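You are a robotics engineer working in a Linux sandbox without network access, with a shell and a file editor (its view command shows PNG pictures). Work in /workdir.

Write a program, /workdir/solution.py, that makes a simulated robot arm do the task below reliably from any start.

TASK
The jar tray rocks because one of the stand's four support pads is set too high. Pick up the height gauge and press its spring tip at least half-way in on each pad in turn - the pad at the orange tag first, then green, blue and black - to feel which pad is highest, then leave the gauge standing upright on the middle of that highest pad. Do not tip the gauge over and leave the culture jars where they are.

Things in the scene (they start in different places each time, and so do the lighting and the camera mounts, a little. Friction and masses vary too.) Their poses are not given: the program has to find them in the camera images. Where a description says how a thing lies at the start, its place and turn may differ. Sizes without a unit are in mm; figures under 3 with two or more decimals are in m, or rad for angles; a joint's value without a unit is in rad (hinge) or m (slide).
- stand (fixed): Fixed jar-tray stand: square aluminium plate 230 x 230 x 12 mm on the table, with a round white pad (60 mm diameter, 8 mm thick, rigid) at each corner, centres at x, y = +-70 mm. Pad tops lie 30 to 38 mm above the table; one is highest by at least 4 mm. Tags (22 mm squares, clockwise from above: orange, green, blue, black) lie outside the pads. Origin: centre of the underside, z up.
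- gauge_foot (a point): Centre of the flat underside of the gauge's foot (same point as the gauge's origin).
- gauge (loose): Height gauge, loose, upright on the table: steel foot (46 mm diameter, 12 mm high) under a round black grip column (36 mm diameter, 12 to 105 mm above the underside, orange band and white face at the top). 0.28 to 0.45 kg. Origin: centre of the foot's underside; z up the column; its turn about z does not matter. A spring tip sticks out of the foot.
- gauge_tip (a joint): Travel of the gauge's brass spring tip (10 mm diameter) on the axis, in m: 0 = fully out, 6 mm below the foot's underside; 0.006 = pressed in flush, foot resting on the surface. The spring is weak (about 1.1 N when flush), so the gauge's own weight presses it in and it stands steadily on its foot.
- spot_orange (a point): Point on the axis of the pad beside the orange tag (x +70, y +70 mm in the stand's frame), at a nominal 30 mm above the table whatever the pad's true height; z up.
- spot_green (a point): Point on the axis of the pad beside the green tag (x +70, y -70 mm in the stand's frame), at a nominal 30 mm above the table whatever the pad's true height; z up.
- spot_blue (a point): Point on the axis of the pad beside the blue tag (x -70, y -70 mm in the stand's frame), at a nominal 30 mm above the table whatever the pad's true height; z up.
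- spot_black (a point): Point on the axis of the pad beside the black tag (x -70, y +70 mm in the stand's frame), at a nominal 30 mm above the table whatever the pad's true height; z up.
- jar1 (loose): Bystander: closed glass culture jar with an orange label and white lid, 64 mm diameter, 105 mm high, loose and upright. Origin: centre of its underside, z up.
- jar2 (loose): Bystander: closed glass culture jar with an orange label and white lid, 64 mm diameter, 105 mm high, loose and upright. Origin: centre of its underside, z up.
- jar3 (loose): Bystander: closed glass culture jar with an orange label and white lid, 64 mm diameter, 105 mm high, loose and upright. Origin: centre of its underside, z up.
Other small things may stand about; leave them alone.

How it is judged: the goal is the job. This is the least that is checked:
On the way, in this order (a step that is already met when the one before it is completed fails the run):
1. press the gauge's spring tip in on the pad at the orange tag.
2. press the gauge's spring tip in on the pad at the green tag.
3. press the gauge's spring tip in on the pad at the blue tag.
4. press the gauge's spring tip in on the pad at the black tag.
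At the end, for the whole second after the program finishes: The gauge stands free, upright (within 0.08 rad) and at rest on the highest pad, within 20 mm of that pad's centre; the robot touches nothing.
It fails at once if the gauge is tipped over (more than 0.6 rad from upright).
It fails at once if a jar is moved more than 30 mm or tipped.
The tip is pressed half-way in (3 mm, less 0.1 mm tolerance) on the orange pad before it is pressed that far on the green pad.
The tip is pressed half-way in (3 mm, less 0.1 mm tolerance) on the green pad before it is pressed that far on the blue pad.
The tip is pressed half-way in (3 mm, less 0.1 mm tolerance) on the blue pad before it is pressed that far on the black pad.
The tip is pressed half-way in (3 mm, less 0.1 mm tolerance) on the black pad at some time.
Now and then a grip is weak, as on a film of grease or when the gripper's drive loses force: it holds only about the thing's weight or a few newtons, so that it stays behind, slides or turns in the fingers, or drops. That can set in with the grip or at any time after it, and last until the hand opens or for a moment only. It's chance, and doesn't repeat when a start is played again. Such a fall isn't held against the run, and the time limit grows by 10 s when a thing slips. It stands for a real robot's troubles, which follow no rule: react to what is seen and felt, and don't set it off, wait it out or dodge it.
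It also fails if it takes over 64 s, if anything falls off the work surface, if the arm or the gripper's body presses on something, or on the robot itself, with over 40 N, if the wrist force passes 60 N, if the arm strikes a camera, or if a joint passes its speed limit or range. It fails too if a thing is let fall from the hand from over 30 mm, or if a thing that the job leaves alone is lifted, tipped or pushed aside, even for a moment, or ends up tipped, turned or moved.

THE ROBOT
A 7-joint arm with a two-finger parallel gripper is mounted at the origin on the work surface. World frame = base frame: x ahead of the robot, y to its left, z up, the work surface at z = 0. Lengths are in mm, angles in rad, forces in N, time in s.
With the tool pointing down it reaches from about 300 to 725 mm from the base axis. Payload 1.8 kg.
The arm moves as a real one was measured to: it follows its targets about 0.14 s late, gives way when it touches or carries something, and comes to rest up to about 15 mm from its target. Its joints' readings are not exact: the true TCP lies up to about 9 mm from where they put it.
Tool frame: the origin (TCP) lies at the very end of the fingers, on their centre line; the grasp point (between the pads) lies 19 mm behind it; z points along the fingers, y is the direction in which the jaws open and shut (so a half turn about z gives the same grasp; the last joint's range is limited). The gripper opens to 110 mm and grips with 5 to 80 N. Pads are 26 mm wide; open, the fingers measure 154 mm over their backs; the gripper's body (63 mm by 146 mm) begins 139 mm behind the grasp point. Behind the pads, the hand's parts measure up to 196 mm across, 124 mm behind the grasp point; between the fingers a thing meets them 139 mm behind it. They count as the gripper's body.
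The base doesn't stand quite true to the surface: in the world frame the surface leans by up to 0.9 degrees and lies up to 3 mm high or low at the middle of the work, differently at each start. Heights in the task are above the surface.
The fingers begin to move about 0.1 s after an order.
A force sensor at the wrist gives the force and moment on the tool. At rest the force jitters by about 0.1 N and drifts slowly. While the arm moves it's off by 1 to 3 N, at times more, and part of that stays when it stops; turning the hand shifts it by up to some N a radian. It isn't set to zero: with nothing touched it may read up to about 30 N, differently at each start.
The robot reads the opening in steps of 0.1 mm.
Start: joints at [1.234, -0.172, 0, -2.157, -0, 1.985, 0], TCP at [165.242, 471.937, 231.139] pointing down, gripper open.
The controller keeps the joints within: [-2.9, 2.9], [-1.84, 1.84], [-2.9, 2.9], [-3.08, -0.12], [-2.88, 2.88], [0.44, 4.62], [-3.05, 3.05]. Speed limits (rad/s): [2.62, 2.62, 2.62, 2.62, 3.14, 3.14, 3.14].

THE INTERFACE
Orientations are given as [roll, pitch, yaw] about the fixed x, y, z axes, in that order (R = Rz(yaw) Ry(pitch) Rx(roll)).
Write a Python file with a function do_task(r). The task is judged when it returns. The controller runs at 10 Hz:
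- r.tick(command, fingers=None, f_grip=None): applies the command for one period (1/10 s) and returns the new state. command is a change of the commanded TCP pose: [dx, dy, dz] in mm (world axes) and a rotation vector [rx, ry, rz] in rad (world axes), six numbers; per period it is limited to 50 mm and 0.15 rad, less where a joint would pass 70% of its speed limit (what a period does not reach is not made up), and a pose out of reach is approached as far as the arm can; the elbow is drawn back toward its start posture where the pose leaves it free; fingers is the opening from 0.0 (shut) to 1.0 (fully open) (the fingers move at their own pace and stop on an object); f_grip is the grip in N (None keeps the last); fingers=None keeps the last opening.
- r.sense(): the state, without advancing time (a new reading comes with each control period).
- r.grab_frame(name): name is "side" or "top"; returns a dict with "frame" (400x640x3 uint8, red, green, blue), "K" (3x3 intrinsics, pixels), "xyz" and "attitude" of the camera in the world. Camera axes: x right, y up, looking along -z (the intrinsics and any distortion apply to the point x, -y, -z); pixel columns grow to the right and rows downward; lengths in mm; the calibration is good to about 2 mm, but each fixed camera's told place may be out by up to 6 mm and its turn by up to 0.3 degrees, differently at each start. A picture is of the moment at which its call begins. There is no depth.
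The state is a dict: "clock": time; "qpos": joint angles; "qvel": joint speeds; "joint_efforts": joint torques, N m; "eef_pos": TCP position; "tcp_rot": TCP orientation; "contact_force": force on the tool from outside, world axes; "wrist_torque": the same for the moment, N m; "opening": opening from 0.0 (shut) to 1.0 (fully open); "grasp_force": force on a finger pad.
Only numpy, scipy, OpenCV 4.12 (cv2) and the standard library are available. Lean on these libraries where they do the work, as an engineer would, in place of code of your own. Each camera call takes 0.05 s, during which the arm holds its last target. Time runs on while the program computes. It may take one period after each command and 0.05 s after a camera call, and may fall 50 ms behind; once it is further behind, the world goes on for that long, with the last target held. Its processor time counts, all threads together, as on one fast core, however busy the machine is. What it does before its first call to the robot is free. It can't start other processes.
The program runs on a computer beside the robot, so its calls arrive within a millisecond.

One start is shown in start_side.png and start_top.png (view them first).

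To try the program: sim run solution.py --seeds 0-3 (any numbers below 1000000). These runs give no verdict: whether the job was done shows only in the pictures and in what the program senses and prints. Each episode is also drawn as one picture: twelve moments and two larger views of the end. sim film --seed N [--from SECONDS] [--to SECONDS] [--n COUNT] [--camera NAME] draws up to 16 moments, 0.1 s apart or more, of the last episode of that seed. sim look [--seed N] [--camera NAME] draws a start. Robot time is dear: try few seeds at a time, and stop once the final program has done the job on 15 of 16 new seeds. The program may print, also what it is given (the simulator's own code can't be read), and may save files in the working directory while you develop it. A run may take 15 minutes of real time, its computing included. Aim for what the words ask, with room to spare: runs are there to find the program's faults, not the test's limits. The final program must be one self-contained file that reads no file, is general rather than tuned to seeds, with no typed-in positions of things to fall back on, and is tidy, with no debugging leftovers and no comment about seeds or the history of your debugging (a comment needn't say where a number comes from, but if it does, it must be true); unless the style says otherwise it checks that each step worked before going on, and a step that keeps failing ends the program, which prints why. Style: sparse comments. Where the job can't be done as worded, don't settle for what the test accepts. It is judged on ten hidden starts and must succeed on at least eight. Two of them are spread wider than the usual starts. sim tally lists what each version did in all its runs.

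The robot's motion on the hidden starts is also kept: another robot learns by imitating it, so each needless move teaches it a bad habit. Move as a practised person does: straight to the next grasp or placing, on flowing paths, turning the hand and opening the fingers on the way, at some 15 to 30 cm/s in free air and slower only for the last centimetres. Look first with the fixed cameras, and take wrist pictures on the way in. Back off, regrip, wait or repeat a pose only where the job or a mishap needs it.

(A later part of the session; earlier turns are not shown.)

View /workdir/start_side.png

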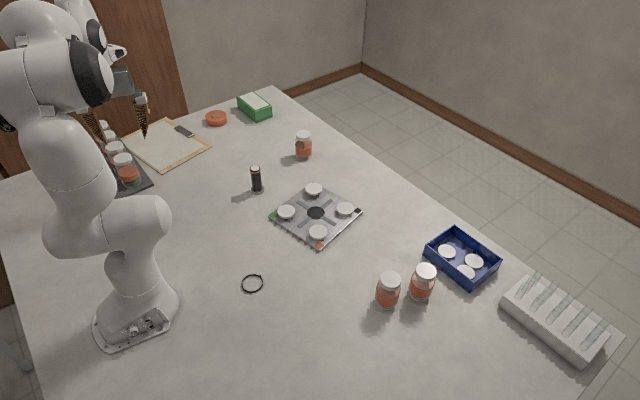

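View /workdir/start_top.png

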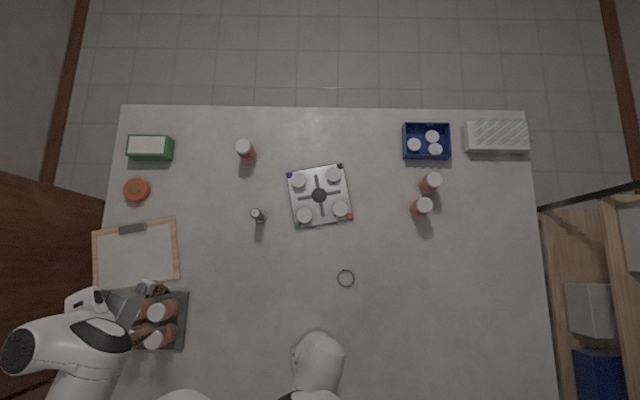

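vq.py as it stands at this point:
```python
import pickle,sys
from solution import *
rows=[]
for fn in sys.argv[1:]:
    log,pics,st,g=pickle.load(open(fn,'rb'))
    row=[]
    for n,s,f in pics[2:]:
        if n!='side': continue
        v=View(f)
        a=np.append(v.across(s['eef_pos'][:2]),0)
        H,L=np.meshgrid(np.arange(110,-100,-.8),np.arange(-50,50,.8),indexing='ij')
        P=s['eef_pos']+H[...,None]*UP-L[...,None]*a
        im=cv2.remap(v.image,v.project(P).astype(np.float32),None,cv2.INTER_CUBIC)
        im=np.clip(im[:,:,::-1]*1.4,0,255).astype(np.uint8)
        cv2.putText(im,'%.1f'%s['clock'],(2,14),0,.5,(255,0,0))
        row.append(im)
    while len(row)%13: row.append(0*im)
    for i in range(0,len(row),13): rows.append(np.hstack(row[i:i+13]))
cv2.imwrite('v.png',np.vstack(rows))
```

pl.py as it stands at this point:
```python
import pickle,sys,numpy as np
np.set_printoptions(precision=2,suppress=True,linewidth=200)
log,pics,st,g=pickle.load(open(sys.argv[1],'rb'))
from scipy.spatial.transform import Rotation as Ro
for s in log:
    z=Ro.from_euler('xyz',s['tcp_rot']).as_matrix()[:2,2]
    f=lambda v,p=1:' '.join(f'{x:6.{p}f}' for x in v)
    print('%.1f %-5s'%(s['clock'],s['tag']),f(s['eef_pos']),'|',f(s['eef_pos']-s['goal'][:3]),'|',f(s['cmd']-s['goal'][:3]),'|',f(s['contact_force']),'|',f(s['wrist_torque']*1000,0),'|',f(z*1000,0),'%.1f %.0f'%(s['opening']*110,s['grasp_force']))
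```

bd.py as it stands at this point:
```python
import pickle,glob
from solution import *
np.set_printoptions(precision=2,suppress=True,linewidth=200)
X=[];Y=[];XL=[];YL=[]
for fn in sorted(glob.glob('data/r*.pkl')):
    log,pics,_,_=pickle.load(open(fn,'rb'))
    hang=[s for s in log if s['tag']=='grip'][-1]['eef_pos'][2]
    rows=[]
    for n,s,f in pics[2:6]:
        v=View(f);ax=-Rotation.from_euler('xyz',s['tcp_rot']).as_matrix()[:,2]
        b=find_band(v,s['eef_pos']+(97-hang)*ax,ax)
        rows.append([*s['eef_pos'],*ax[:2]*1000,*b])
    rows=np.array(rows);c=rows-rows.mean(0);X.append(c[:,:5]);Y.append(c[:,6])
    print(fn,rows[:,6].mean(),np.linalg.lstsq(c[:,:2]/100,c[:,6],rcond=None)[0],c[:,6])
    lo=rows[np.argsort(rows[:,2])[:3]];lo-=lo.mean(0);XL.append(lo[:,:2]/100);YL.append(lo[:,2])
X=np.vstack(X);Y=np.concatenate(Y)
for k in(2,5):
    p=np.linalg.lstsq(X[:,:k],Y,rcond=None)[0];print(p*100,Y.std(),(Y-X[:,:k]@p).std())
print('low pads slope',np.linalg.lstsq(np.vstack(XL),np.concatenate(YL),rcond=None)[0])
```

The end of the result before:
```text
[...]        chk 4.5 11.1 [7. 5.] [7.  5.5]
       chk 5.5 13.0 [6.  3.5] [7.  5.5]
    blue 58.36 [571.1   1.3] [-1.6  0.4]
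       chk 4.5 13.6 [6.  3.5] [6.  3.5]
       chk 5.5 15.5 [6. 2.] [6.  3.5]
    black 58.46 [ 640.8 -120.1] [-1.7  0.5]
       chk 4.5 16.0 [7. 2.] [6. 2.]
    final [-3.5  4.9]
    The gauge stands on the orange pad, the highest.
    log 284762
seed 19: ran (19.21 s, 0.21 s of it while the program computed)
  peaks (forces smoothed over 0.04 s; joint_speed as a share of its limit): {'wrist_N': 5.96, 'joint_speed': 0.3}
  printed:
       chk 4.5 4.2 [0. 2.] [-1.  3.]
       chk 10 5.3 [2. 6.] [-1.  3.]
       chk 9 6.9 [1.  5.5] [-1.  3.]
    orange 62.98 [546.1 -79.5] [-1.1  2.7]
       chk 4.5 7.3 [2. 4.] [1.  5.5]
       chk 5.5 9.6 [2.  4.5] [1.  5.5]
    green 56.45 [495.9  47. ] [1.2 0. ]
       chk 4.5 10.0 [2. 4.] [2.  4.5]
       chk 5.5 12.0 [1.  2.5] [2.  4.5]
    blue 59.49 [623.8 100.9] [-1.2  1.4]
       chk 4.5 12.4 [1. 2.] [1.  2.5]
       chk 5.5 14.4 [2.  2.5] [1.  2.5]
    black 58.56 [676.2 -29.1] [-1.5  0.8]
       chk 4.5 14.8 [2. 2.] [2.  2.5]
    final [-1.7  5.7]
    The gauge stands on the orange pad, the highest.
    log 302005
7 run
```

```bash
cd /workdir; cat > sl.py <<'E'
import pickle,glob,numpy as np
np.set_printoptions(precision=2,suppress=True)
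X=[];Y=[];M=[]
for fn in sorted(glob.glob('data/r*.pkl')):
    log=pickle.load(open(fn,'rb'))[0]
    P=np.array([a['eef_pos'] for a,b in zip(log,log[1:]) if a['tag']=='press' and b['tag']!='press'][:4])
    if len(P)<4: continue
    r=np.hypot(P[:,0],P[:,1]);x=np.c_[r/100,np.arctan2(P[:,1],P[:,0])*5.5,P[:,2]==P[:,2].max()]
    X.append(x-x.mean(0));Y.append(P[:,2]-P[:,2].mean());M.append(np.diff(np.sort(P[:,2]))[-1])
X=np.vstack(X);Y=np.concatenate(Y);p=np.linalg.lstsq(X,Y,rcond=None)[0];s=(Y-X@p).std()*1.2
print(len(M),p,s*np.sqrt(np.diag(np.linalg.inv(X.T@X))),np.sort(M))
E
python3 sl.py
sed 's/^INJ={}/INJ={324528:(4.15,5,37,1),302051:(8.45,0.15,36.5,1),283305:(5.2,5,36.5,1),291299:(10.55,5,36.5,0)}/' wrap.py | cat solution.py - > dev.py; sim run dev.py --seeds 13-16 | grep -v 'chk [45]'
```

```text
20 [0.74 0.15 6.69] [0.17 0.17 0.28] [3.28 3.28 3.49 3.67 3.98 4.4  4.67 4.81 5.06 5.48 5.87 5.99 6.44 6.58
 6.61 6.94 6.99 7.   7.2  7.51]
seed 13: ran (23.03 s, 0.23 s of it while the program computed)
  peaks (forces smoothed over 0.04 s; joint_speed as a share of its limit): {'wrist_N': 5.75, 'joint_speed': 0.34}
  printed:
    Mishap: the gauge slid -15 mm in the fingers.
       recover [ -4. -34.] 0.0 [-2.3 -9.7]
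       chk 9 10.2 [ 0. -3.] [-3.  -2.5]
    orange 62.65 [ 678.6 -163.5] [-0.7  3.8]
    green 56.8 [ 537.5 -177.7] [-2.2  0.3]
    blue 55.65 [529.7 -40.4] [ 0.4 -1.5]
    black 56.06 [668.3 -28.1] [-0.8  0.2]
       chk 10 19.3 [ 0.  -2.5] [ 0.  -2.5]
    final [-5.7 -2.2]
    The gauge stands on the orange pad, the highest.
    log 324528
seed 14: ran (24.65 s, 0.2 s of it while the program computed)
  peaks (forces smoothed over 0.04 s; joint_speed as a share of its limit): {'wrist_N': 7.4, 'joint_speed': 0.32}
  printed:
    Mishap: the grip is weak.
       recover [ 5.  -1.5] 0.0 [-10.    1.4]
       chk 9 9.2 [  6.  -12.5] [ 5.  -2.5]
    Mishap: the gauge slid -10 mm in the fingers.
       recover [  8. -13.] 34.0 [-7.8  0.9]
       chk 9 12.5 [ 8.  -3.5] [ 7. -3.]
    orange 60.39 [448.2 -26.4] [-1.   0.3]
    green 67.99 [559.9  61.3] [-1.3  1.6]
    blue 63.31 [649.5 -48.3] [-1.3  0.5]
    black 62.23 [ 540.  -135.2] [-1.9  2.4]
    final [-3.  -0.7]
    The gauge stands on the green pad, the highest.
    log 302051
seed 15: ran (33.96 s, 0.46 s of it while the program computed)
  peaks (forces smoothed over 0.04 s; joint_speed as a share of its limit): {'wrist_N': 4.14, 'joint_speed': 0.18}
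  printed:
       chk 10 5.4 [ 3. -5.] [1. 3.]
       chk 10 5.7 None [1. 3.]
       chk 10 6.2 None [1. 3.]
       chk 10 6.4 None [1. 3.]
       chk 9 8.6 None [1. 3.]
    orange 40.17 [ 562.3 -143.2] [2.3 2.3]
    Mishap: the gauge stopped at the wrong height for the orange pad.
       recover [-24.  27.] 34.0 None
    Mishap: the column is not between the fingers.
       recover None 12.0 None
    Mishap: the column is not between the fingers.
       recover None 12.0 None
    Mishap: the column is not between the fingers.
       recover None 12.0 None
    Mishap: the column is not between the fingers.
    Stopped: the gauge could not be pressed on the orange pad.
    log 283305
seed 16: ran (28.22 s, 0.22 s of it while the program computed)
  peaks (forces smoothed over 0.04 s; joint_speed as a share of its limit): {'wrist_N': 6.81, 'joint_speed': 0.39}
  printed:
       chk 9 7.0 [1. 2.] [3.  1.5]
    orange 60.29 [689.3 -22.4] [-0.4  4.1]
    Mishap: the gauge slid +6 mm in the fingers.
       recover None 34.0 [2.6 8.9]
    Mishap: the grip is weak.
       recover [ 3. -3.] 34.0 [-4.  -1.4]
       chk 9 15.8 [ 2.  -4.5] [ 1.  -4.5]
    green 64.54 [ 572.8 -107.9] [-2.8 -0.5]
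    blue 69.62 [495.    5.7] [-0.7 -1. ]
    black 63.25 [610.1  85.9] [-1.1 -0.7]
    orange 63.42 [690.4 -27.6] [-1.1  0.2]
    final [-6.8  0.5]
    The gauge stands on the blue pad, the highest.
    log 291299
seed 13 drawn, picture: /workdir/pics/film_47_13.png
seed 14 drawn, picture: /workdir/pics/film_47_14.png
seed 15 drawn, picture: /workdir/pics/film_47_15.png
seed 16 drawn, picture: /workdir/pics/film_47_16.png
4 run
```

```bash
cd /workdir; python3 vq.py data/r283305.pkl data/r291299.pkl data/r302051.pkl;  python3 pl.py data/r283305.pkl | sed -n '42,85p' | cut -c1-160; echo;  python3 pl.py data/r291299.pkl | sed -n '68,135p' | cut -c1-160; echo;python3 pl.py data/r302051.pkl | sed -n '36,85p' | cut -c1-160
```

View /workdir/v.png

View /workdir/pics/film_47_15.png

```text
4.6 carry  519.3  269.8   59.2 |   -2.7   25.5    5.3 |   -5.8   -2.2   16.0 |    0.2   -0.3   -0.8 |    151    -30     33 |     -3      6 33.4 45
4.7 carry  521.6  249.7   57.1 |   -2.6   27.5    3.2 |   -5.8   -2.0   15.5 |    0.3    0.0   -1.2 |    138    -54     29 |     -6      5 33.4 45
4.8 carry  524.2  227.6   55.7 |   -2.3   29.7    1.7 |   -5.9   -1.6   15.1 |   -1.0   -0.1   -1.5 |    133    -69     39 |     -6      4 33.4 45
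4.9 carry  526.6  203.9   55.1 |   -2.4   32.0   -1.1 |   -6.0   -1.1   14.8 |    1.7   -1.0   -2.8 |    131    -76     21 |     -7      4 33.4 45
5.0 carry  528.7  178.5   56.3 |   -3.0   34.0   -6.0 |   -6.4   -1.2   16.1 |    0.3   -0.5   -0.3 |     89    -13     37 |     -8      4 33.4 45
5.1 carry  532.2  152.6   60.5 |   -2.3   36.4   -9.8 |   -6.3   -2.2   16.4 |   -1.3   -1.4   -0.9 |    145    -54     22 |     -5      6 33.4 45
5.2 carry  536.3  125.0   67.8 |   -1.0   37.5  -10.3 |   -6.5   -2.6   16.5 |   -0.0   -1.1   -1.4 |    119    -84     21 |      1      3 33.4 45
5.3 carry  539.2   96.3   76.7 |   -0.9   37.7   -6.7 |   -7.0   -2.2   16.3 |   -0.6   -1.3    0.5 |     99    -68     34 |      5     -1 33.4 45
5.4 carry  541.6   68.1   85.4 |   -1.3   37.8    0.4 |   -7.4   -0.1   15.4 |   -1.1   -1.1    3.5 |    149      3     29 |      9      0 36.1 45
5.6 carry  544.3   29.7   94.8 |   -1.3   26.9    9.9 |   -7.4    1.7   14.0 |   -1.2    0.3    1.2 |    394    215     43 |     13      3 36.5 45
5.7 carry  543.2   10.4   96.4 |   -4.9   33.9   11.5 |    6.9    3.5    6.2 |   -3.0    0.6    3.3 |   1088    909     97 |      9      8 36.6 45
5.8 carry  544.9  -16.5   94.2 |   -5.6   31.6    9.2 |    7.3    3.4    4.8 |   -1.4   -1.2    1.3 |    365    -95     34 |      3      6 36.6 45
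5.9 carry  548.3  -34.8   91.0 |   -4.3   35.7    6.1 |    7.5    3.1    3.8 |   -0.7   -0.4   -0.3 |    423   -108     29 |      1      2 36.5 45
6.0 carry  551.7  -55.8   87.9 |   -2.9   34.6    2.9 |    7.6    2.3    3.2 |   -1.4    1.6    1.1 |    348      9     42 |     -1     -1 36.5 45
6.1 carry  554.7  -78.3   85.7 |   -1.7   29.4    0.8 |    7.6    1.3    2.8 |   -1.7    0.2    1.3 |    233    -63     29 |     -0     -4 36.5 45
6.2 carry  556.9  -99.5   84.8 |   -0.8   22.5   -0.1 |    7.5    0.4    2.8 |   -0.3   -1.1    2.3 |    154    -64     31 |      1     -5 36.5 45
6.4 carry  558.7 -122.9   84.8 |   -0.1   10.1   -0.1 |    7.3   -0.1    2.8 |   -1.8   -1.6    2.1 |    113    -68     32 |      1     -7 36.5 45
6.5 carry  559.8 -134.7   85.2 |    0.3    5.9    0.3 |    7.1    0.1    2.9 |   -0.4   -0.5    1.1 |    200    -60     32 |      1     -7 36.5 45
6.6 carry  560.4 -139.2   85.3 |    0.4    5.5    0.4 |    6.9    0.5    2.9 |   -1.0   -0.7    1.4 |    241    -42     39 |      0     -7 36.5 45
6.7 press  560.6 -142.5   85.1 |    0.6    3.0    2.6 |    5.1    0.9    1.4 |   -0.7   -1.0    2.2 |    190   -101     38 |      0     -7 36.5 45
6.8 press  559.6 -144.2   83.8 |   -0.4    1.3    5.9 |   -1.5    2.3    1.3 |   -0.9   -0.5    2.4 |    107      3     31 |     -1     -5 36.5 45
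6.9 press  558.5 -145.3   82.0 |   -1.5    0.2    7.3 |   -1.4    2.2    1.4 |   -1.6   -1.5    3.3 |   -144    182     27 |     -1     -3 36.5 45
7.0 press  557.4 -146.3   79.8 |   -2.6   -0.8    7.7 |   -1.1    2.2    1.4 |   -2.1   -1.7    3.7 |   -134    135     33 |     -0     -2 36.5 45
7.1 press  556.7 -146.4   77.5 |   -3.3   -0.9    8.0 |   -0.6    2.4    1.4 |   -1.2   -1.6    3.0 |   -165    137     23 |      1     -0 36.5 45
7.2 press  556.6 -145.8   74.9 |   -3.4   -0.3    8.0 |    0.0    2.7    1.4 |   -1.1   -1.9    2.9 |   -119    113     31 |      1      1 36.5 45
7.3 press  557.0 -144.9   72.1 |   -3.0    0.6    7.8 |    0.7    2.8    1.5 |   -1.4   -2.0    2.5 |    -94     97     38 |      1      2 36.5 45
7.4 press  557.6 -144.0   69.0 |   -2.4    1.4    7.3 |    1.2    2.7    1.5 |   -1.0   -1.6    2.1 |    -77     81     32 |      1      2 36.5 45
7.5 press  558.0 -143.5   65.8 |   -2.0    2.0    6.7 |    1.7    2.5    1.6 |   -1.4   -1.1    2.5 |    -60     86     42 |      1      3 36.5 45
7.6 press  558.4 -143.4   62.6 |   -1.6    2.1    6.1 |    2.0    2.1    1.6 |   -1.5   -2.0    2.2 |    -51     94     37 |      0      3 36.5 45
7.7 press  558.7 -143.5   59.7 |   -1.3    2.0    5.8 |    2.3    1.7    1.6 |   -1.4   -1.8    1.8 |    -48     85     43 |     -0      4 36.5 45
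7.8 press  558.9 -143.7   57.0 |   -1.1    1.8    5.7 |    2.5    1.3    1.7 |   -1.5   -1.8    2.0 |    -51    100     40 |     -0      5 36.5 45
7.9 press  559.2 -143.9   54.3 |   -0.8    1.5    5.6 |    2.7    0.9    1.7 |   -1.0   -1.7    2.4 |    -35     89     39 |     -0      5 36.5 45
8.0 press  559.6 -144.1   51.7 |   -0.4    1.4    5.6 |    2.8    0.6    1.8 |   -1.5   -0.8    2.2 |    -44     87     44 |     -0      6 36.5 45
8.1 press  560.0 -144.2   49.1 |   -0.0    1.3    5.6 |    2.9    0.3    1.8 |   -2.1   -0.8    1.7 |    -42     89     38 |      0      6 36.5 45
8.2 press  560.3 -144.2   46.5 |    0.3    1.3    5.6 |    2.8    0.1    1.8 |   -1.3   -1.4    2.1 |    -40     85     37 |      1      7 36.5 45
8.3 press  560.5 -144.2   43.8 |    0.5    1.3    5.5 |    2.7   -0.2    1.9 |   -2.0   -0.9    1.6 |    -45     81     36 |      1      7 36.5 45
8.4 press  560.8 -144.1   41.3 |    0.8    1.4    5.6 |    2.6   -0.5    1.9 |   -1.9   -1.1    3.7 |    122    160     47 |      1      8 36.5 45
8.5 press  561.6 -143.7   40.5 |    1.5    1.8    7.4 |    2.4   -0.7    1.9 |   -1.8   -1.3    4.4 |    169    147     42 |      3      9 36.5 45
8.6 press  562.3 -143.2   40.2 |    2.3    2.3    8.3 |    2.1   -1.1    2.0 |   -1.6   -0.4    4.9 |    157    128     51 |      6      9 36.5 45
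8.8 halt   562.5 -142.7   39.8 |    0.2    0.5   -0.4 |    3.3   -2.0    6.7 |   -1.8   -1.4    4.1 |    125    125     44 |      7     10 36.5 45
8.9 halt   563.3 -142.6   40.3 |    1.0    0.5    0.2 |    3.3   -2.0    6.7 |   -1.6   -1.4    2.8 |     28    122     52 |      7      5 36.5 45
9.0 halt   563.8 -141.9   40.6 |    1.6    1.3    0.4 |    3.3   -2.0    6.7 |   -1.6   -1.2    1.8 |    -15     66     36 |      6      2 36.5 45
9.1 relea  563.9 -141.1   40.5 |    1.7    2.1   -0.1 |    1.7   -1.7   -3.1 |   -1.1   -1.4    1.8 |    -39     48     26 |      5     -0 36.5 45
9.2 relea  563.6 -140.6   39.6 |    1.4    2.6   -1.0 |    1.7   -1.7   -3.1 |   -1.4   -1.2    2.4 |     91    -37     21 |      4     -0 62.0 0

7.3 carry  690.2  -23.5   61.5 |    0.5    3.1   -6.8 |    7.0   -1.8   17.1 |    1.6   -0.9   -1.6 |   -141    -18     65 |      2     14 33.3 45
7.4 carry  692.2  -25.0   65.2 |    2.5    1.5  -10.1 |    6.9   -2.6   17.3 |    2.6   -0.9   -1.2 |   -169    -89     68 |      3      5 33.3 45
7.5 carry  694.2  -26.4   71.0 |    4.5    0.1  -10.1 |    6.5   -3.0   17.5 |    2.1   -1.3   -1.0 |   -153   -140     69 |      3     -5 33.3 45
7.6 carry  696.2  -27.0   79.9 |   12.2    3.6   -3.4 |   -2.6   -4.5   16.9 |    2.9   -0.9   -0.9 |    -45   -224     80 |      7    -12 33.3 45
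7.7 carry  693.0  -29.4   83.5 |   18.9    8.2    0.2 |   -3.3   -4.4   16.8 |    4.8   -0.6   -1.4 |     43   -280     74 |      8    -13 33.3 45
7.8 carry  684.7  -35.7   84.9 |   24.1   11.5    1.6 |   -4.0   -4.4   16.7 |    2.8   -0.3   -2.1 |     13   -234     68 |      5    -13 33.3 45
7.9 carry  673.1  -45.3   84.7 |   28.7   13.3    1.4 |   -4.8   -4.3   16.5 |    4.3   -0.5   -2.1 |    -26   -241     74 |      3    -13 33.3 45
8.0 carry  658.6  -57.3   83.9 |   31.3   13.5    0.6 |   -5.6   -4.0   16.3 |    2.6   -1.6   -1.8 |    -91   -228     72 |      0    -11 33.3 45
8.1 carry  641.5  -70.4   83.2 |   30.9   12.3   -0.1 |   -6.5   -3.7   16.1 |    3.0   -0.7   -2.7 |   -151   -177     73 |     -2     -9 33.3 45
8.2 carry  623.1  -82.9   83.1 |   27.2   10.1   -0.2 |   -7.4   -3.1   16.0 |    3.0   -2.2   -1.0 |   -199   -135     80 |     -4     -6 33.3 45
8.3 carry  605.1  -93.8   83.5 |   20.6    7.3    0.2 |   -8.1   -2.6   15.9 |    1.1   -0.9   -1.4 |   -263    -56     63 |     -5     -4 33.3 45
8.4 carry  589.4 -101.9   84.2 |   11.8    4.1    0.9 |   -8.5   -2.0   15.7 |    0.9   -2.4   -0.9 |   -294     13     62 |     -6     -2 33.3 45
8.5 press  577.1 -107.0   84.7 |    1.5    0.4    3.9 |   -8.5   -1.3   15.4 |    1.2   -1.6   -1.7 |   -326    166     80 |     -6     -1 28.1 44
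8.6 press  570.7 -108.3   83.7 |   -4.9   -0.9    7.5 |   -1.8   -0.9    7.4 |    1.1   -0.7    0.4 |   -245    106     71 |     -4     -0 27.1 43
8.7 press  568.9 -107.9   79.7 |   -6.7   -0.5    6.7 |   -0.4    0.0    7.2 |    2.7   -1.0   -1.7 |   -242    -65     71 |     -4     -0 27.1 43
8.8 press  569.1 -106.6   75.3 |   -6.5    0.8    4.8 |    1.1    0.7    7.0 |    2.9   -0.6   -1.4 |   -173    -96     62 |     -4     -0 27.1 43
8.9 press  570.0 -105.8   71.3 |   -5.6    1.6    3.5 |    2.5    1.0    6.9 |    2.5   -0.8   -1.6 |   -164   -134     69 |     -4     -0 27.1 43
9.0 press  570.8 -105.7   67.9 |   -4.8    1.7    2.6 |    3.6    0.7    6.9 |    3.1    0.2   -0.7 |   -169    -88     64 |     -3     -0 27.1 43
9.1 press  571.3 -106.1   65.2 |   -4.3    1.3    2.6 |    4.5    0.4    7.0 |    2.4    0.1   -0.4 |   -135    -52     74 |     -3      0 27.1 43
9.2 press  571.7 -106.6   63.4 |   -3.8    0.8    3.4 |    5.4    0.2    7.0 |    0.2   -0.8    5.1 |   -223    542    111 |     -2      1 27.1 43
9.3 press  572.1 -106.8   63.4 |   -3.5    0.6    4.6 |    6.1    0.0    7.0 |    1.3   -0.4    2.2 |    -70    182     96 |     -1      1 27.1 43
9.5 halt   572.5 -106.7   63.5 |    0.4    0.1    0.0 |    7.3   -0.7   11.7 |    1.3   -0.9    1.9 |   -284    175     72 |      0      2 27.1 43
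9.6 halt   572.8 -106.3   63.7 |    0.8    0.5    0.2 |    7.3   -0.7   11.7 |    2.2   -0.9    0.0 |   -290    -80     66 |      1      2 27.1 43
9.7 halt   573.1 -105.4   63.7 |    1.0    1.4    0.3 |    7.3   -0.7   11.7 |    2.1   -1.0   -0.4 |   -277    -83     62 |      1      2 27.1 43
9.8 relea  573.2 -104.6   63.7 |    1.2    2.2   -0.0 |    5.8   -0.5    1.7 |    2.4   -1.1   -0.0 |   -274    -89     61 |      1      3 27.1 43
9.9 relea  573.2 -104.0   63.4 |    1.2    2.8   -0.3 |    5.8   -0.5    1.7 |    2.9   -0.8    3.1 |   -162   -172     65 |      1      3 53.0 0
10.0 recov  573.3 -103.4   63.4 |    1.3    3.4   -0.3 |    5.8   -0.5    1.7 |    2.4   -0.4    2.9 |   -138   -122     68 |      1      4 73.1 0
10.1 recov  573.4 -103.0   63.4 |    1.3    3.8   -0.3 |    5.8   -0.5    1.7 |    2.4   -1.0    2.9 |   -137   -138     66 |      1      5 75.6 0
10.2 recov  573.7 -102.6   63.5 |    0.7    1.7   -0.4 |   11.9   -0.9   -0.5 |    1.9   -1.0    2.2 |   -173    -48     60 |      1      5 76.0 0
10.3 recov  576.7 -101.5   63.8 |    2.2   -0.8   -0.2 |   12.7   -1.9   -1.8 |    2.1   -1.2    3.2 |   -157    -97     69 |      3      4 76.0 0
10.4 recov  580.7  -99.5   63.4 |    6.1    0.9   -0.6 |   12.4   -2.3   -1.8 |    2.0   -0.3    2.6 |   -112   -161     61 |      5      1 76.0 0
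10.5 grip   583.1  -97.8   62.1 |    8.6    2.6   -1.9 |   11.7   -2.5   -1.7 |    2.7   -0.3    2.5 |    -88   -171     54 |      4     -0 76.0 0
10.6 grip   583.8  -97.3   60.9 |    9.2    3.1   -3.1 |   10.8   -2.7   -1.6 |    2.4   -0.9    2.8 |   -104   -159     60 |      3     -1 76.0 0
10.7 grip   583.4  -97.5   60.4 |    8.9    2.9   -3.6 |    9.9   -3.0   -1.3 |    2.7   -0.5    3.2 |   -127   -139     70 |      2     -1 76.0 0
10.8 grip   583.2  -97.8   60.3 |    8.7    2.6   -3.7 |    9.0   -3.3   -0.9 |    2.4   -0.6    3.4 |   -115   -139     61 |      1     -1 50.6 0
10.9 grip   581.9  -97.8   60.0 |    7.4    2.6   -4.0 |    8.2   -3.6   -0.6 |    1.1    0.8    4.6 |    302    217     58 |     -2     -1 38.2 1
11.0 grip   581.3  -97.3   59.9 |    6.7    3.0   -4.1 |    7.4   -3.9   -0.2 |    1.5    0.1    4.2 |    155    179     75 |     -4     -0 36.7 1
11.1 grip   581.2  -97.4   59.8 |    6.6    3.0   -4.2 |    6.7   -4.2    0.3 |    1.3    0.5    4.4 |    292    149     58 |     -5     -0 36.5 1
11.2 grip   581.2  -97.3   59.8 |    6.6    3.1   -4.2 |    6.7   -4.2    0.2 |    1.6    0.4    4.6 |    263    162     75 |     -4      0 36.5 1
11.3 grip   581.2  -97.3   59.8 |    6.6    3.1   -4.2 |    6.7   -4.2    0.2 |    1.5    0.5    4.7 |    278    157     66 |     -4      1 36.5 1
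11.4 grip   581.2  -97.3   59.8 |    6.6    3.1   -4.2 |    6.7   -4.2    0.2 |    1.5    0.4    4.6 |    257    172     67 |     -4      1 36.5 1
11.5 grip   581.2  -97.3   59.8 |    6.6    3.1   -4.2 |    6.7   -4.2    0.2 |    1.6    0.6    4.4 |    242    163     70 |     -4      1 36.5 1
11.6 grip   581.2  -97.3   59.8 |    6.6    3.1   -4.2 |    6.7   -4.2    0.2 |    1.3    0.5    4.5 |    231    168     57 |     -4      2 36.5 1
11.7 grip   581.2  -97.3   59.7 |    6.6    3.1   -4.3 |    6.7   -4.2    0.2 |    1.4    0.4    4.6 |    236    166     59 |     -4      2 36.5 1
11.8 grip   581.2  -97.3   59.7 |    6.6    3.1   -4.3 |    6.7   -4.2    0.2 |    1.6    0.6    4.4 |    234    164     57 |     -4      2 36.5 1
12.0 halt   581.2  -97.2   59.7 |   -0.0    0.1   -0.0 |   -0.4   -3.2    3.8 |    1.6   -0.0    3.9 |     59    156     74 |     -4      2 36.5 1
12.1 halt   581.2  -97.0   59.7 |    0.0    0.3   -0.0 |   -0.4   -3.2    3.8 |    1.6   -0.2    3.4 |    -73    100     84 |     -4      3 36.5 0
12.2 halt   581.2  -97.1   59.7 |   -0.0    0.2   -0.1 |   -0.4   -3.2    3.8 |    1.4   -0.1    3.4 |     -1    109     74 |     -4      3 36.5 0
12.3 relea  581.2  -97.0   59.7 |    0.0    0.3   -0.0 |   -0.4   -3.2    3.8 |    1.5   -0.2    3.6 |    -57    105     70 |     -4      4 36.5 0
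12.4 relea  582.0  -97.2   59.9 |    0.9    0.1    0.2 |   -0.4   -3.2    3.8 |    2.2   -0.7    2.8 |   -140   -153     65 |     -2      4 62.0 0
12.5 recov  582.7  -97.3   60.0 |    1.5   -0.0    0.4 |   -0.4   -3.2    3.8 |    2.6   -1.0    3.3 |   -136   -145     71 |      0      3 74.3 0
12.6 recov  582.9  -97.2   60.1 |    1.7    0.1    0.4 |   -0.4   -3.2    3.8 |    2.1   -0.8    2.8 |   -128   -137     66 |      1      4 75.8 0
12.8 recov  583.0  -97.0   60.1 |    1.9    0.2   -1.7 |   -1.6   -3.1    8.3 |    2.6   -1.0    2.8 |   -133   -140     66 |      1      4 76.0 0
12.9 recov  583.3  -96.9   60.7 |    2.3    0.2   -3.3 |    0.1   -3.5    8.1 |    1.8   -0.4    2.7 |   -122   -129     60 |      2      4 76.0 0
13.0 recov  584.0  -96.9   62.2 |    3.0    0.2   -1.8 |   -0.1   -3.5    8.2 |    2.5   -0.5    3.0 |   -125   -131     65 |      4      2 76.0 0
13.1 grip   584.6  -96.8   63.6 |    3.6    0.3   -0.4 |   -0.4   -3.5    8.3 |    2.1   -0.6    2.9 |   -119   -126     62 |      6      2 76.0 0
13.2 grip   584.9  -96.9   64.3 |    4.0    0.3    0.3 |   -0.8   -3.6    8.3 |    2.4   -1.0    2.9 |   -123   -122     62 |      8      1 76.0 0
13.3 grip   585.0  -96.9   64.5 |    4.0    0.2    0.5 |   -1.2   -3.6    8.3 |    2.4   -0.8    3.0 |   -124   -139     70 |      8      1 76.0 0
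13.4 grip   585.0  -97.0   64.5 |    4.0    0.1    0.5 |   -1.6   -3.6    8.3 |    2.2   -0.6    2.8 |   -120   -117     65 |      8      0 76.0 0
13.5 grip   585.0  -97.1   64.5 |    4.0   -0.0    0.5 |   -2.0   -3.6    8.2 |    2.8   -0.7    2.9 |   -130   -128     68 |      8      0 76.0 0
13.6 grip   584.9  -97.2   64.5 |    4.0   -0.1    0.5 |   -2.4   -3.6    8.2 |    2.7   -1.0    3.3 |   -121   -133     72 |      8     -0 76.0 0
13.7 grip   584.9  -97.3   64.4 |    3.9   -0.2    0.4 |   -2.8   -3.6    8.1 |    2.8   -0.7    3.1 |   -128   -133     75 |      8     -0 76.0 0
13.8 grip   584.7  -97.3   64.4 |    3.7   -0.2    0.4 |   -2.8   -3.6    8.1 |    2.9   -0.9    3.0 |   -124   -128     67 |      7     -0 50.1 0
13.9 grip   583.8  -97.3   64.4 |    2.8   -0.1    0.4 |   -2.8   -3.6    8.1 |    2.7   -1.0    1.4 |   -264   -298     66 |      4     -1 32.4 45
14.0 grip   583.8  -97.3   64.4 |    2.8   -0.2    0.4 |   -2.8   -3.6    8.1 |    2.5   -0.6    1.3 |   -126   -254     78 |      4     -1 32.4 45
14.1 carry  583.8  -97.3   64.5 |    2.8   -0.2   -2.1 |   -0.6   -4.1   18.2 |    2.6   -0.9   -0.7 |   -148   -258     63 |      5     -1 32.4 45
14.2 carry  583.4  -97.3   66.1 |    2.4   -0.2   -6.2 |   -0.9   -4.3   18.2 |    3.1   -0.3   -1.1 |   -136   -249     61 |      4     -1 32.4 45
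14.3 carry  582.1  -97.4   70.2 |    1.1   -0.3   -9.3 |   -1.3   -4.6   18.3 |    2.4   -0.6   -2.6 |   -132   -158     61 |      2     -4 32.4 45

3.9 pick_  627.2  199.7   36.8 |   -2.2   -0.3    5.7 |   -1.5    3.0    0.6 |    3.3    3.1   -1.7 |    -28    -18    -60 |     -4     -4 76.0 0
4.0 pick_  627.2  199.9   30.7 |   -2.2   -0.2    0.7 |   -1.4    3.0    0.9 |    3.1    2.8   -1.9 |    -31    -17    -58 |     -4     -2 76.0 0
4.1 grip   627.4  200.4   28.4 |   -2.0    0.4   -1.6 |   -1.2    3.0    1.1 |    3.0    2.6   -1.9 |    -36    -36    -60 |     -5      1 76.0 0
4.2 grip   627.7  201.2   28.2 |   -1.6    1.1   -1.8 |   -1.2    3.0    1.2 |    3.0    1.9   -2.2 |   -271   -256    -79 |     -4      5 50.1 1
4.3 grip   628.9  201.4   28.4 |   -0.5    1.4   -1.6 |   -1.2    3.0    1.2 |    2.4    1.3    1.6 |   -626     72    -79 |     -2      8 33.4 45
4.4 grip   628.9  201.4   28.4 |   -0.5    1.3   -1.6 |   -1.2    3.0    1.2 |    2.3    1.5    1.8 |   -488     89    -70 |     -2     10 33.4 45
4.5 carry  629.1  202.1   28.6 |   -0.3    2.0   -2.3 |   -3.3    2.4   20.5 |    3.1    1.8   -3.2 |   -264    -80    -67 |     -2     14 34.3 10
4.7 halt   630.2  203.2   31.9 |    1.1    1.1    3.2 |    1.7    3.6   16.2 |    3.4    2.1   -3.8 |   -134    -96    -68 |      2     15 32.4 45
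4.8 halt   630.4  205.0   33.8 |    1.3    2.9    5.2 |    1.7    3.6   16.3 |    3.3    2.3   -3.3 |   -106    -76    -65 |      5     13 32.4 45
4.8 halt   629.6  206.9   33.7 |    0.6    4.8    5.0 |    1.7    3.6   16.3 |    3.1    2.3   -3.9 |    -66    -66    -72 |      5     11 32.4 45
5.0 recov  629.0  208.3   33.4 |   -0.1    6.2    5.6 |    2.7    3.9   13.6 |    2.7    2.3   -4.3 |    -82    -10    -68 |      5      9 32.4 45
5.1 recov  628.8  208.4   33.2 |   -0.2    6.3    7.4 |    2.2    3.3   11.4 |    3.3    2.3   -4.0 |    -73    -66    -65 |      5     10 32.4 45
5.2 recov  628.7  208.1   32.7 |   -0.4    6.0    9.2 |    0.2    2.2   11.1 |    3.0    2.4   -3.5 |    -11    -71    -61 |      3     12 32.4 45
5.3 recov  628.0  207.1   31.4 |   -1.1    5.0    9.6 |    0.2    1.7   10.4 |    2.8    2.5   -4.3 |    -28    -91    -65 |     -0     14 32.4 45
5.4 recov  627.5  206.3   30.2 |   -1.6    4.2    8.8 |    0.2    1.2    9.7 |    2.5    2.2    0.4 |    -42    170    -58 |     -3     17 32.4 45
5.5 relea  627.5  206.3   30.1 |   -1.6    4.2   -0.1 |   -1.0    0.3   -1.7 |    1.3    2.2    3.9 |     -7    458    -57 |     -3     18 32.4 45
5.6 relea  627.3  205.8   29.5 |   -1.7    3.7   -0.7 |   -1.0    0.3   -1.7 |    3.2    2.0   -1.7 |    -76     13    -63 |     -4     16 58.3 0
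5.7 recov  627.1  205.1   28.8 |   -1.9    3.0   -1.4 |   -1.0    0.3   -1.7 |    2.9    2.2   -1.5 |    -67    -38    -67 |     -4     13 73.8 0
5.8 recov  627.1  204.8   28.5 |   -2.0    2.7   -1.6 |   -1.0    0.3   -1.7 |    3.1    2.2   -1.2 |    -64    -34    -73 |     -4     11 75.8 0
6.0 recov  626.9  204.8   28.4 |   -0.2    0.7   -1.7 |   -5.6   -0.0    5.1 |    2.7    2.0   -1.2 |    -68    -34    -67 |     -4      9 76.0 0
6.0 recov  626.6  205.4   28.4 |    2.5   -1.9   -1.7 |   -6.1   -1.1    6.6 |    3.3    1.5   -1.1 |    -77    -44    -65 |     -2      3 76.0 0
6.2 recov  625.2  207.3   28.6 |    1.6   -0.4   -1.4 |   -5.9   -1.4    6.8 |    2.8    2.6   -1.9 |    -14    -18    -63 |     -2     -1 76.0 0
6.2 grip   623.6  209.3   29.1 |    0.1    1.5   -0.9 |   -6.0   -1.5    7.0 |    3.3    2.8   -1.6 |      5     -6    -61 |     -2     -3 76.0 0
6.3 grip   622.8  210.1   29.7 |   -0.8    2.3   -0.3 |   -6.0   -1.5    7.0 |    2.5    2.7   -1.1 |     -3    -13    -64 |     -1     -4 50.1 0
6.5 grip   623.2  209.7   30.0 |   -0.3    1.9    0.0 |   -6.0   -1.6    7.0 |    3.0    2.8   -0.3 |    -39   -130    -54 |      1     -5 32.4 45
6.5 grip   623.2  209.7   30.0 |   -0.4    2.0    0.0 |   -6.0   -1.6    6.9 |    3.3    2.3   -1.6 |    -27   -126    -67 |      2     -5 32.4 45
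6.7 carry  623.5  209.7   30.4 |   -0.1    1.9   -2.1 |   -3.0   -0.7   18.6 |    3.0    2.6   -3.8 |    -34     61    -63 |      3     -6 32.4 45
6.8 carry  623.9  209.7   32.8 |    0.3    2.0   -6.2 |    2.3    0.3   18.0 |    3.2    2.0   -5.6 |     12      1    -59 |      5     -7 32.4 45
6.9 carry  624.1  209.7   37.9 |    0.5    1.9   -9.2 |    3.9    0.2   17.8 |    2.4    2.5   -6.1 |    -10      9    -69 |      5    -11 32.4 45
7.0 carry  625.6  209.9   47.9 |    5.9    7.3   -7.4 |   -4.3   -4.7   19.0 |    2.6    2.8   -5.3 |     97     -7    -58 |      7    -13 32.4 45
7.2 carry  625.1  207.2   55.1 |   12.0   13.6   -8.2 |   -4.4   -5.2   18.6 |    4.6    3.2   -5.0 |    176    -95    -57 |     10    -11 32.4 45
7.2 carry  622.0  199.8   62.9 |   18.7   19.2   -8.2 |   -4.6   -5.4   17.6 |    4.7    3.1   -5.1 |    173   -188    -63 |     12     -9 32.4 45
7.3 carry  615.2  187.8   70.8 |   24.2   23.8   -8.2 |   -5.3   -5.7   17.3 |    3.3    4.1   -3.2 |    124   -120    -60 |     11     -8 32.4 45
7.5 carry  604.4  171.8   78.6 |   27.8   27.3   -6.3 |   -6.2   -5.9   16.9 |    2.3    3.1   -3.8 |    117   -143    -64 |      6     -6 32.4 45
7.5 carry  590.1  152.2   85.8 |   29.6   29.3   -1.2 |   -7.2   -6.1   16.4 |    2.7    2.4   -3.8 |     81    -98    -63 |     -0     -6 32.4 45
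7.7 carry  574.1  130.0   90.7 |   30.6   29.9    3.7 |   -8.2   -6.1   15.9 |    2.0    4.3   -3.8 |     40   -113    -64 |     -3     -6 32.4 45
7.8 carry  556.5  106.0   92.5 |   30.3   29.1    5.5 |   -9.1   -5.9   15.2 |    2.8    3.0   -4.5 |      6   -101    -69 |     -4     -6 32.4 45
7.8 carry  537.4   81.3   91.8 |   28.0   27.1    4.8 |   -9.8   -5.5   14.3 |    2.5    2.5   -3.9 |    -39    -68    -56 |     -6     -6 32.4 45
8.0 carry  517.6   57.2   90.1 |   24.1   24.3    3.1 |  -10.4   -4.9   13.5 |    3.0    2.5   -5.7 |    -84    -41    -62 |     -9     -6 32.4 45
8.1 carry  498.6   34.9   88.5 |   19.2   21.0    1.5 |  -10.6   -4.2   12.9 |    3.5    2.8   -5.2 |   -124     -9    -71 |    -11     -5 32.4 45
8.2 carry  481.3   15.4   87.6 |   13.7   17.5    0.6 |  -10.5   -3.3   12.4 |    4.8    3.3   -4.5 |   -160      7    -60 |    -11     -3 32.4 45
8.2 carry  466.4   -0.6   87.2 |    8.1   13.9    0.2 |  -10.1   -2.5   11.9 |    3.5    2.5   -5.1 |   -183     36    -60 |    -10     -1 32.4 45
8.3 carry  454.6  -12.6   87.3 |    2.4   10.0    0.2 |   -9.5   -1.8   11.5 |    2.8    1.9   -4.2 |   -200     59    -67 |     -8      1 32.4 45
8.4 press  446.4  -20.5   87.3 |   -2.9    6.2    2.8 |   -8.7   -1.3   11.2 |    1.5    1.4   -4.2 |   -206     80    -73 |     -5      3 32.4 45
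8.6 press  442.1  -24.2   86.1 |   -7.2    2.5    6.1 |   -0.6   -0.2    3.1 |    2.1    1.3   -4.5 |   -157    162    -69 |     -2      5 32.4 45
8.7 press  441.9  -25.3   82.9 |   -7.3    1.4    6.2 |    1.4    0.9    2.8 |    2.5    2.3   -4.7 |    -80     32    -57 |      0      5 32.4 45
8.8 press  443.6  -25.7   79.4 |   -5.7    1.0    5.2 |    3.0    1.5    2.7 |    3.2    2.2   -1.5 |    -58     -4    -65 |      2      3 36.0 45
8.8 press  444.3  -25.6   75.2 |   -5.0    1.1    2.2 |    4.1    1.3    2.7 |    2.9    1.9   -4.1 |    -97     32    -60 |      1      3 32.3 45
8.9 press  445.2  -25.1   73.5 |   -4.1    1.6    3.1 |    4.1    1.3    2.7 |    3.3    2.7   -2.6 |    -59    -49    -68 |      2      4 32.3 45
9.1 press  445.9  -24.8   73.4 |   -3.3    1.9    5.6 |    4.8    0.9    2.7 |    1.0    2.4    0.7 |   -163    570    -87 |      4      4 32.3 45
```

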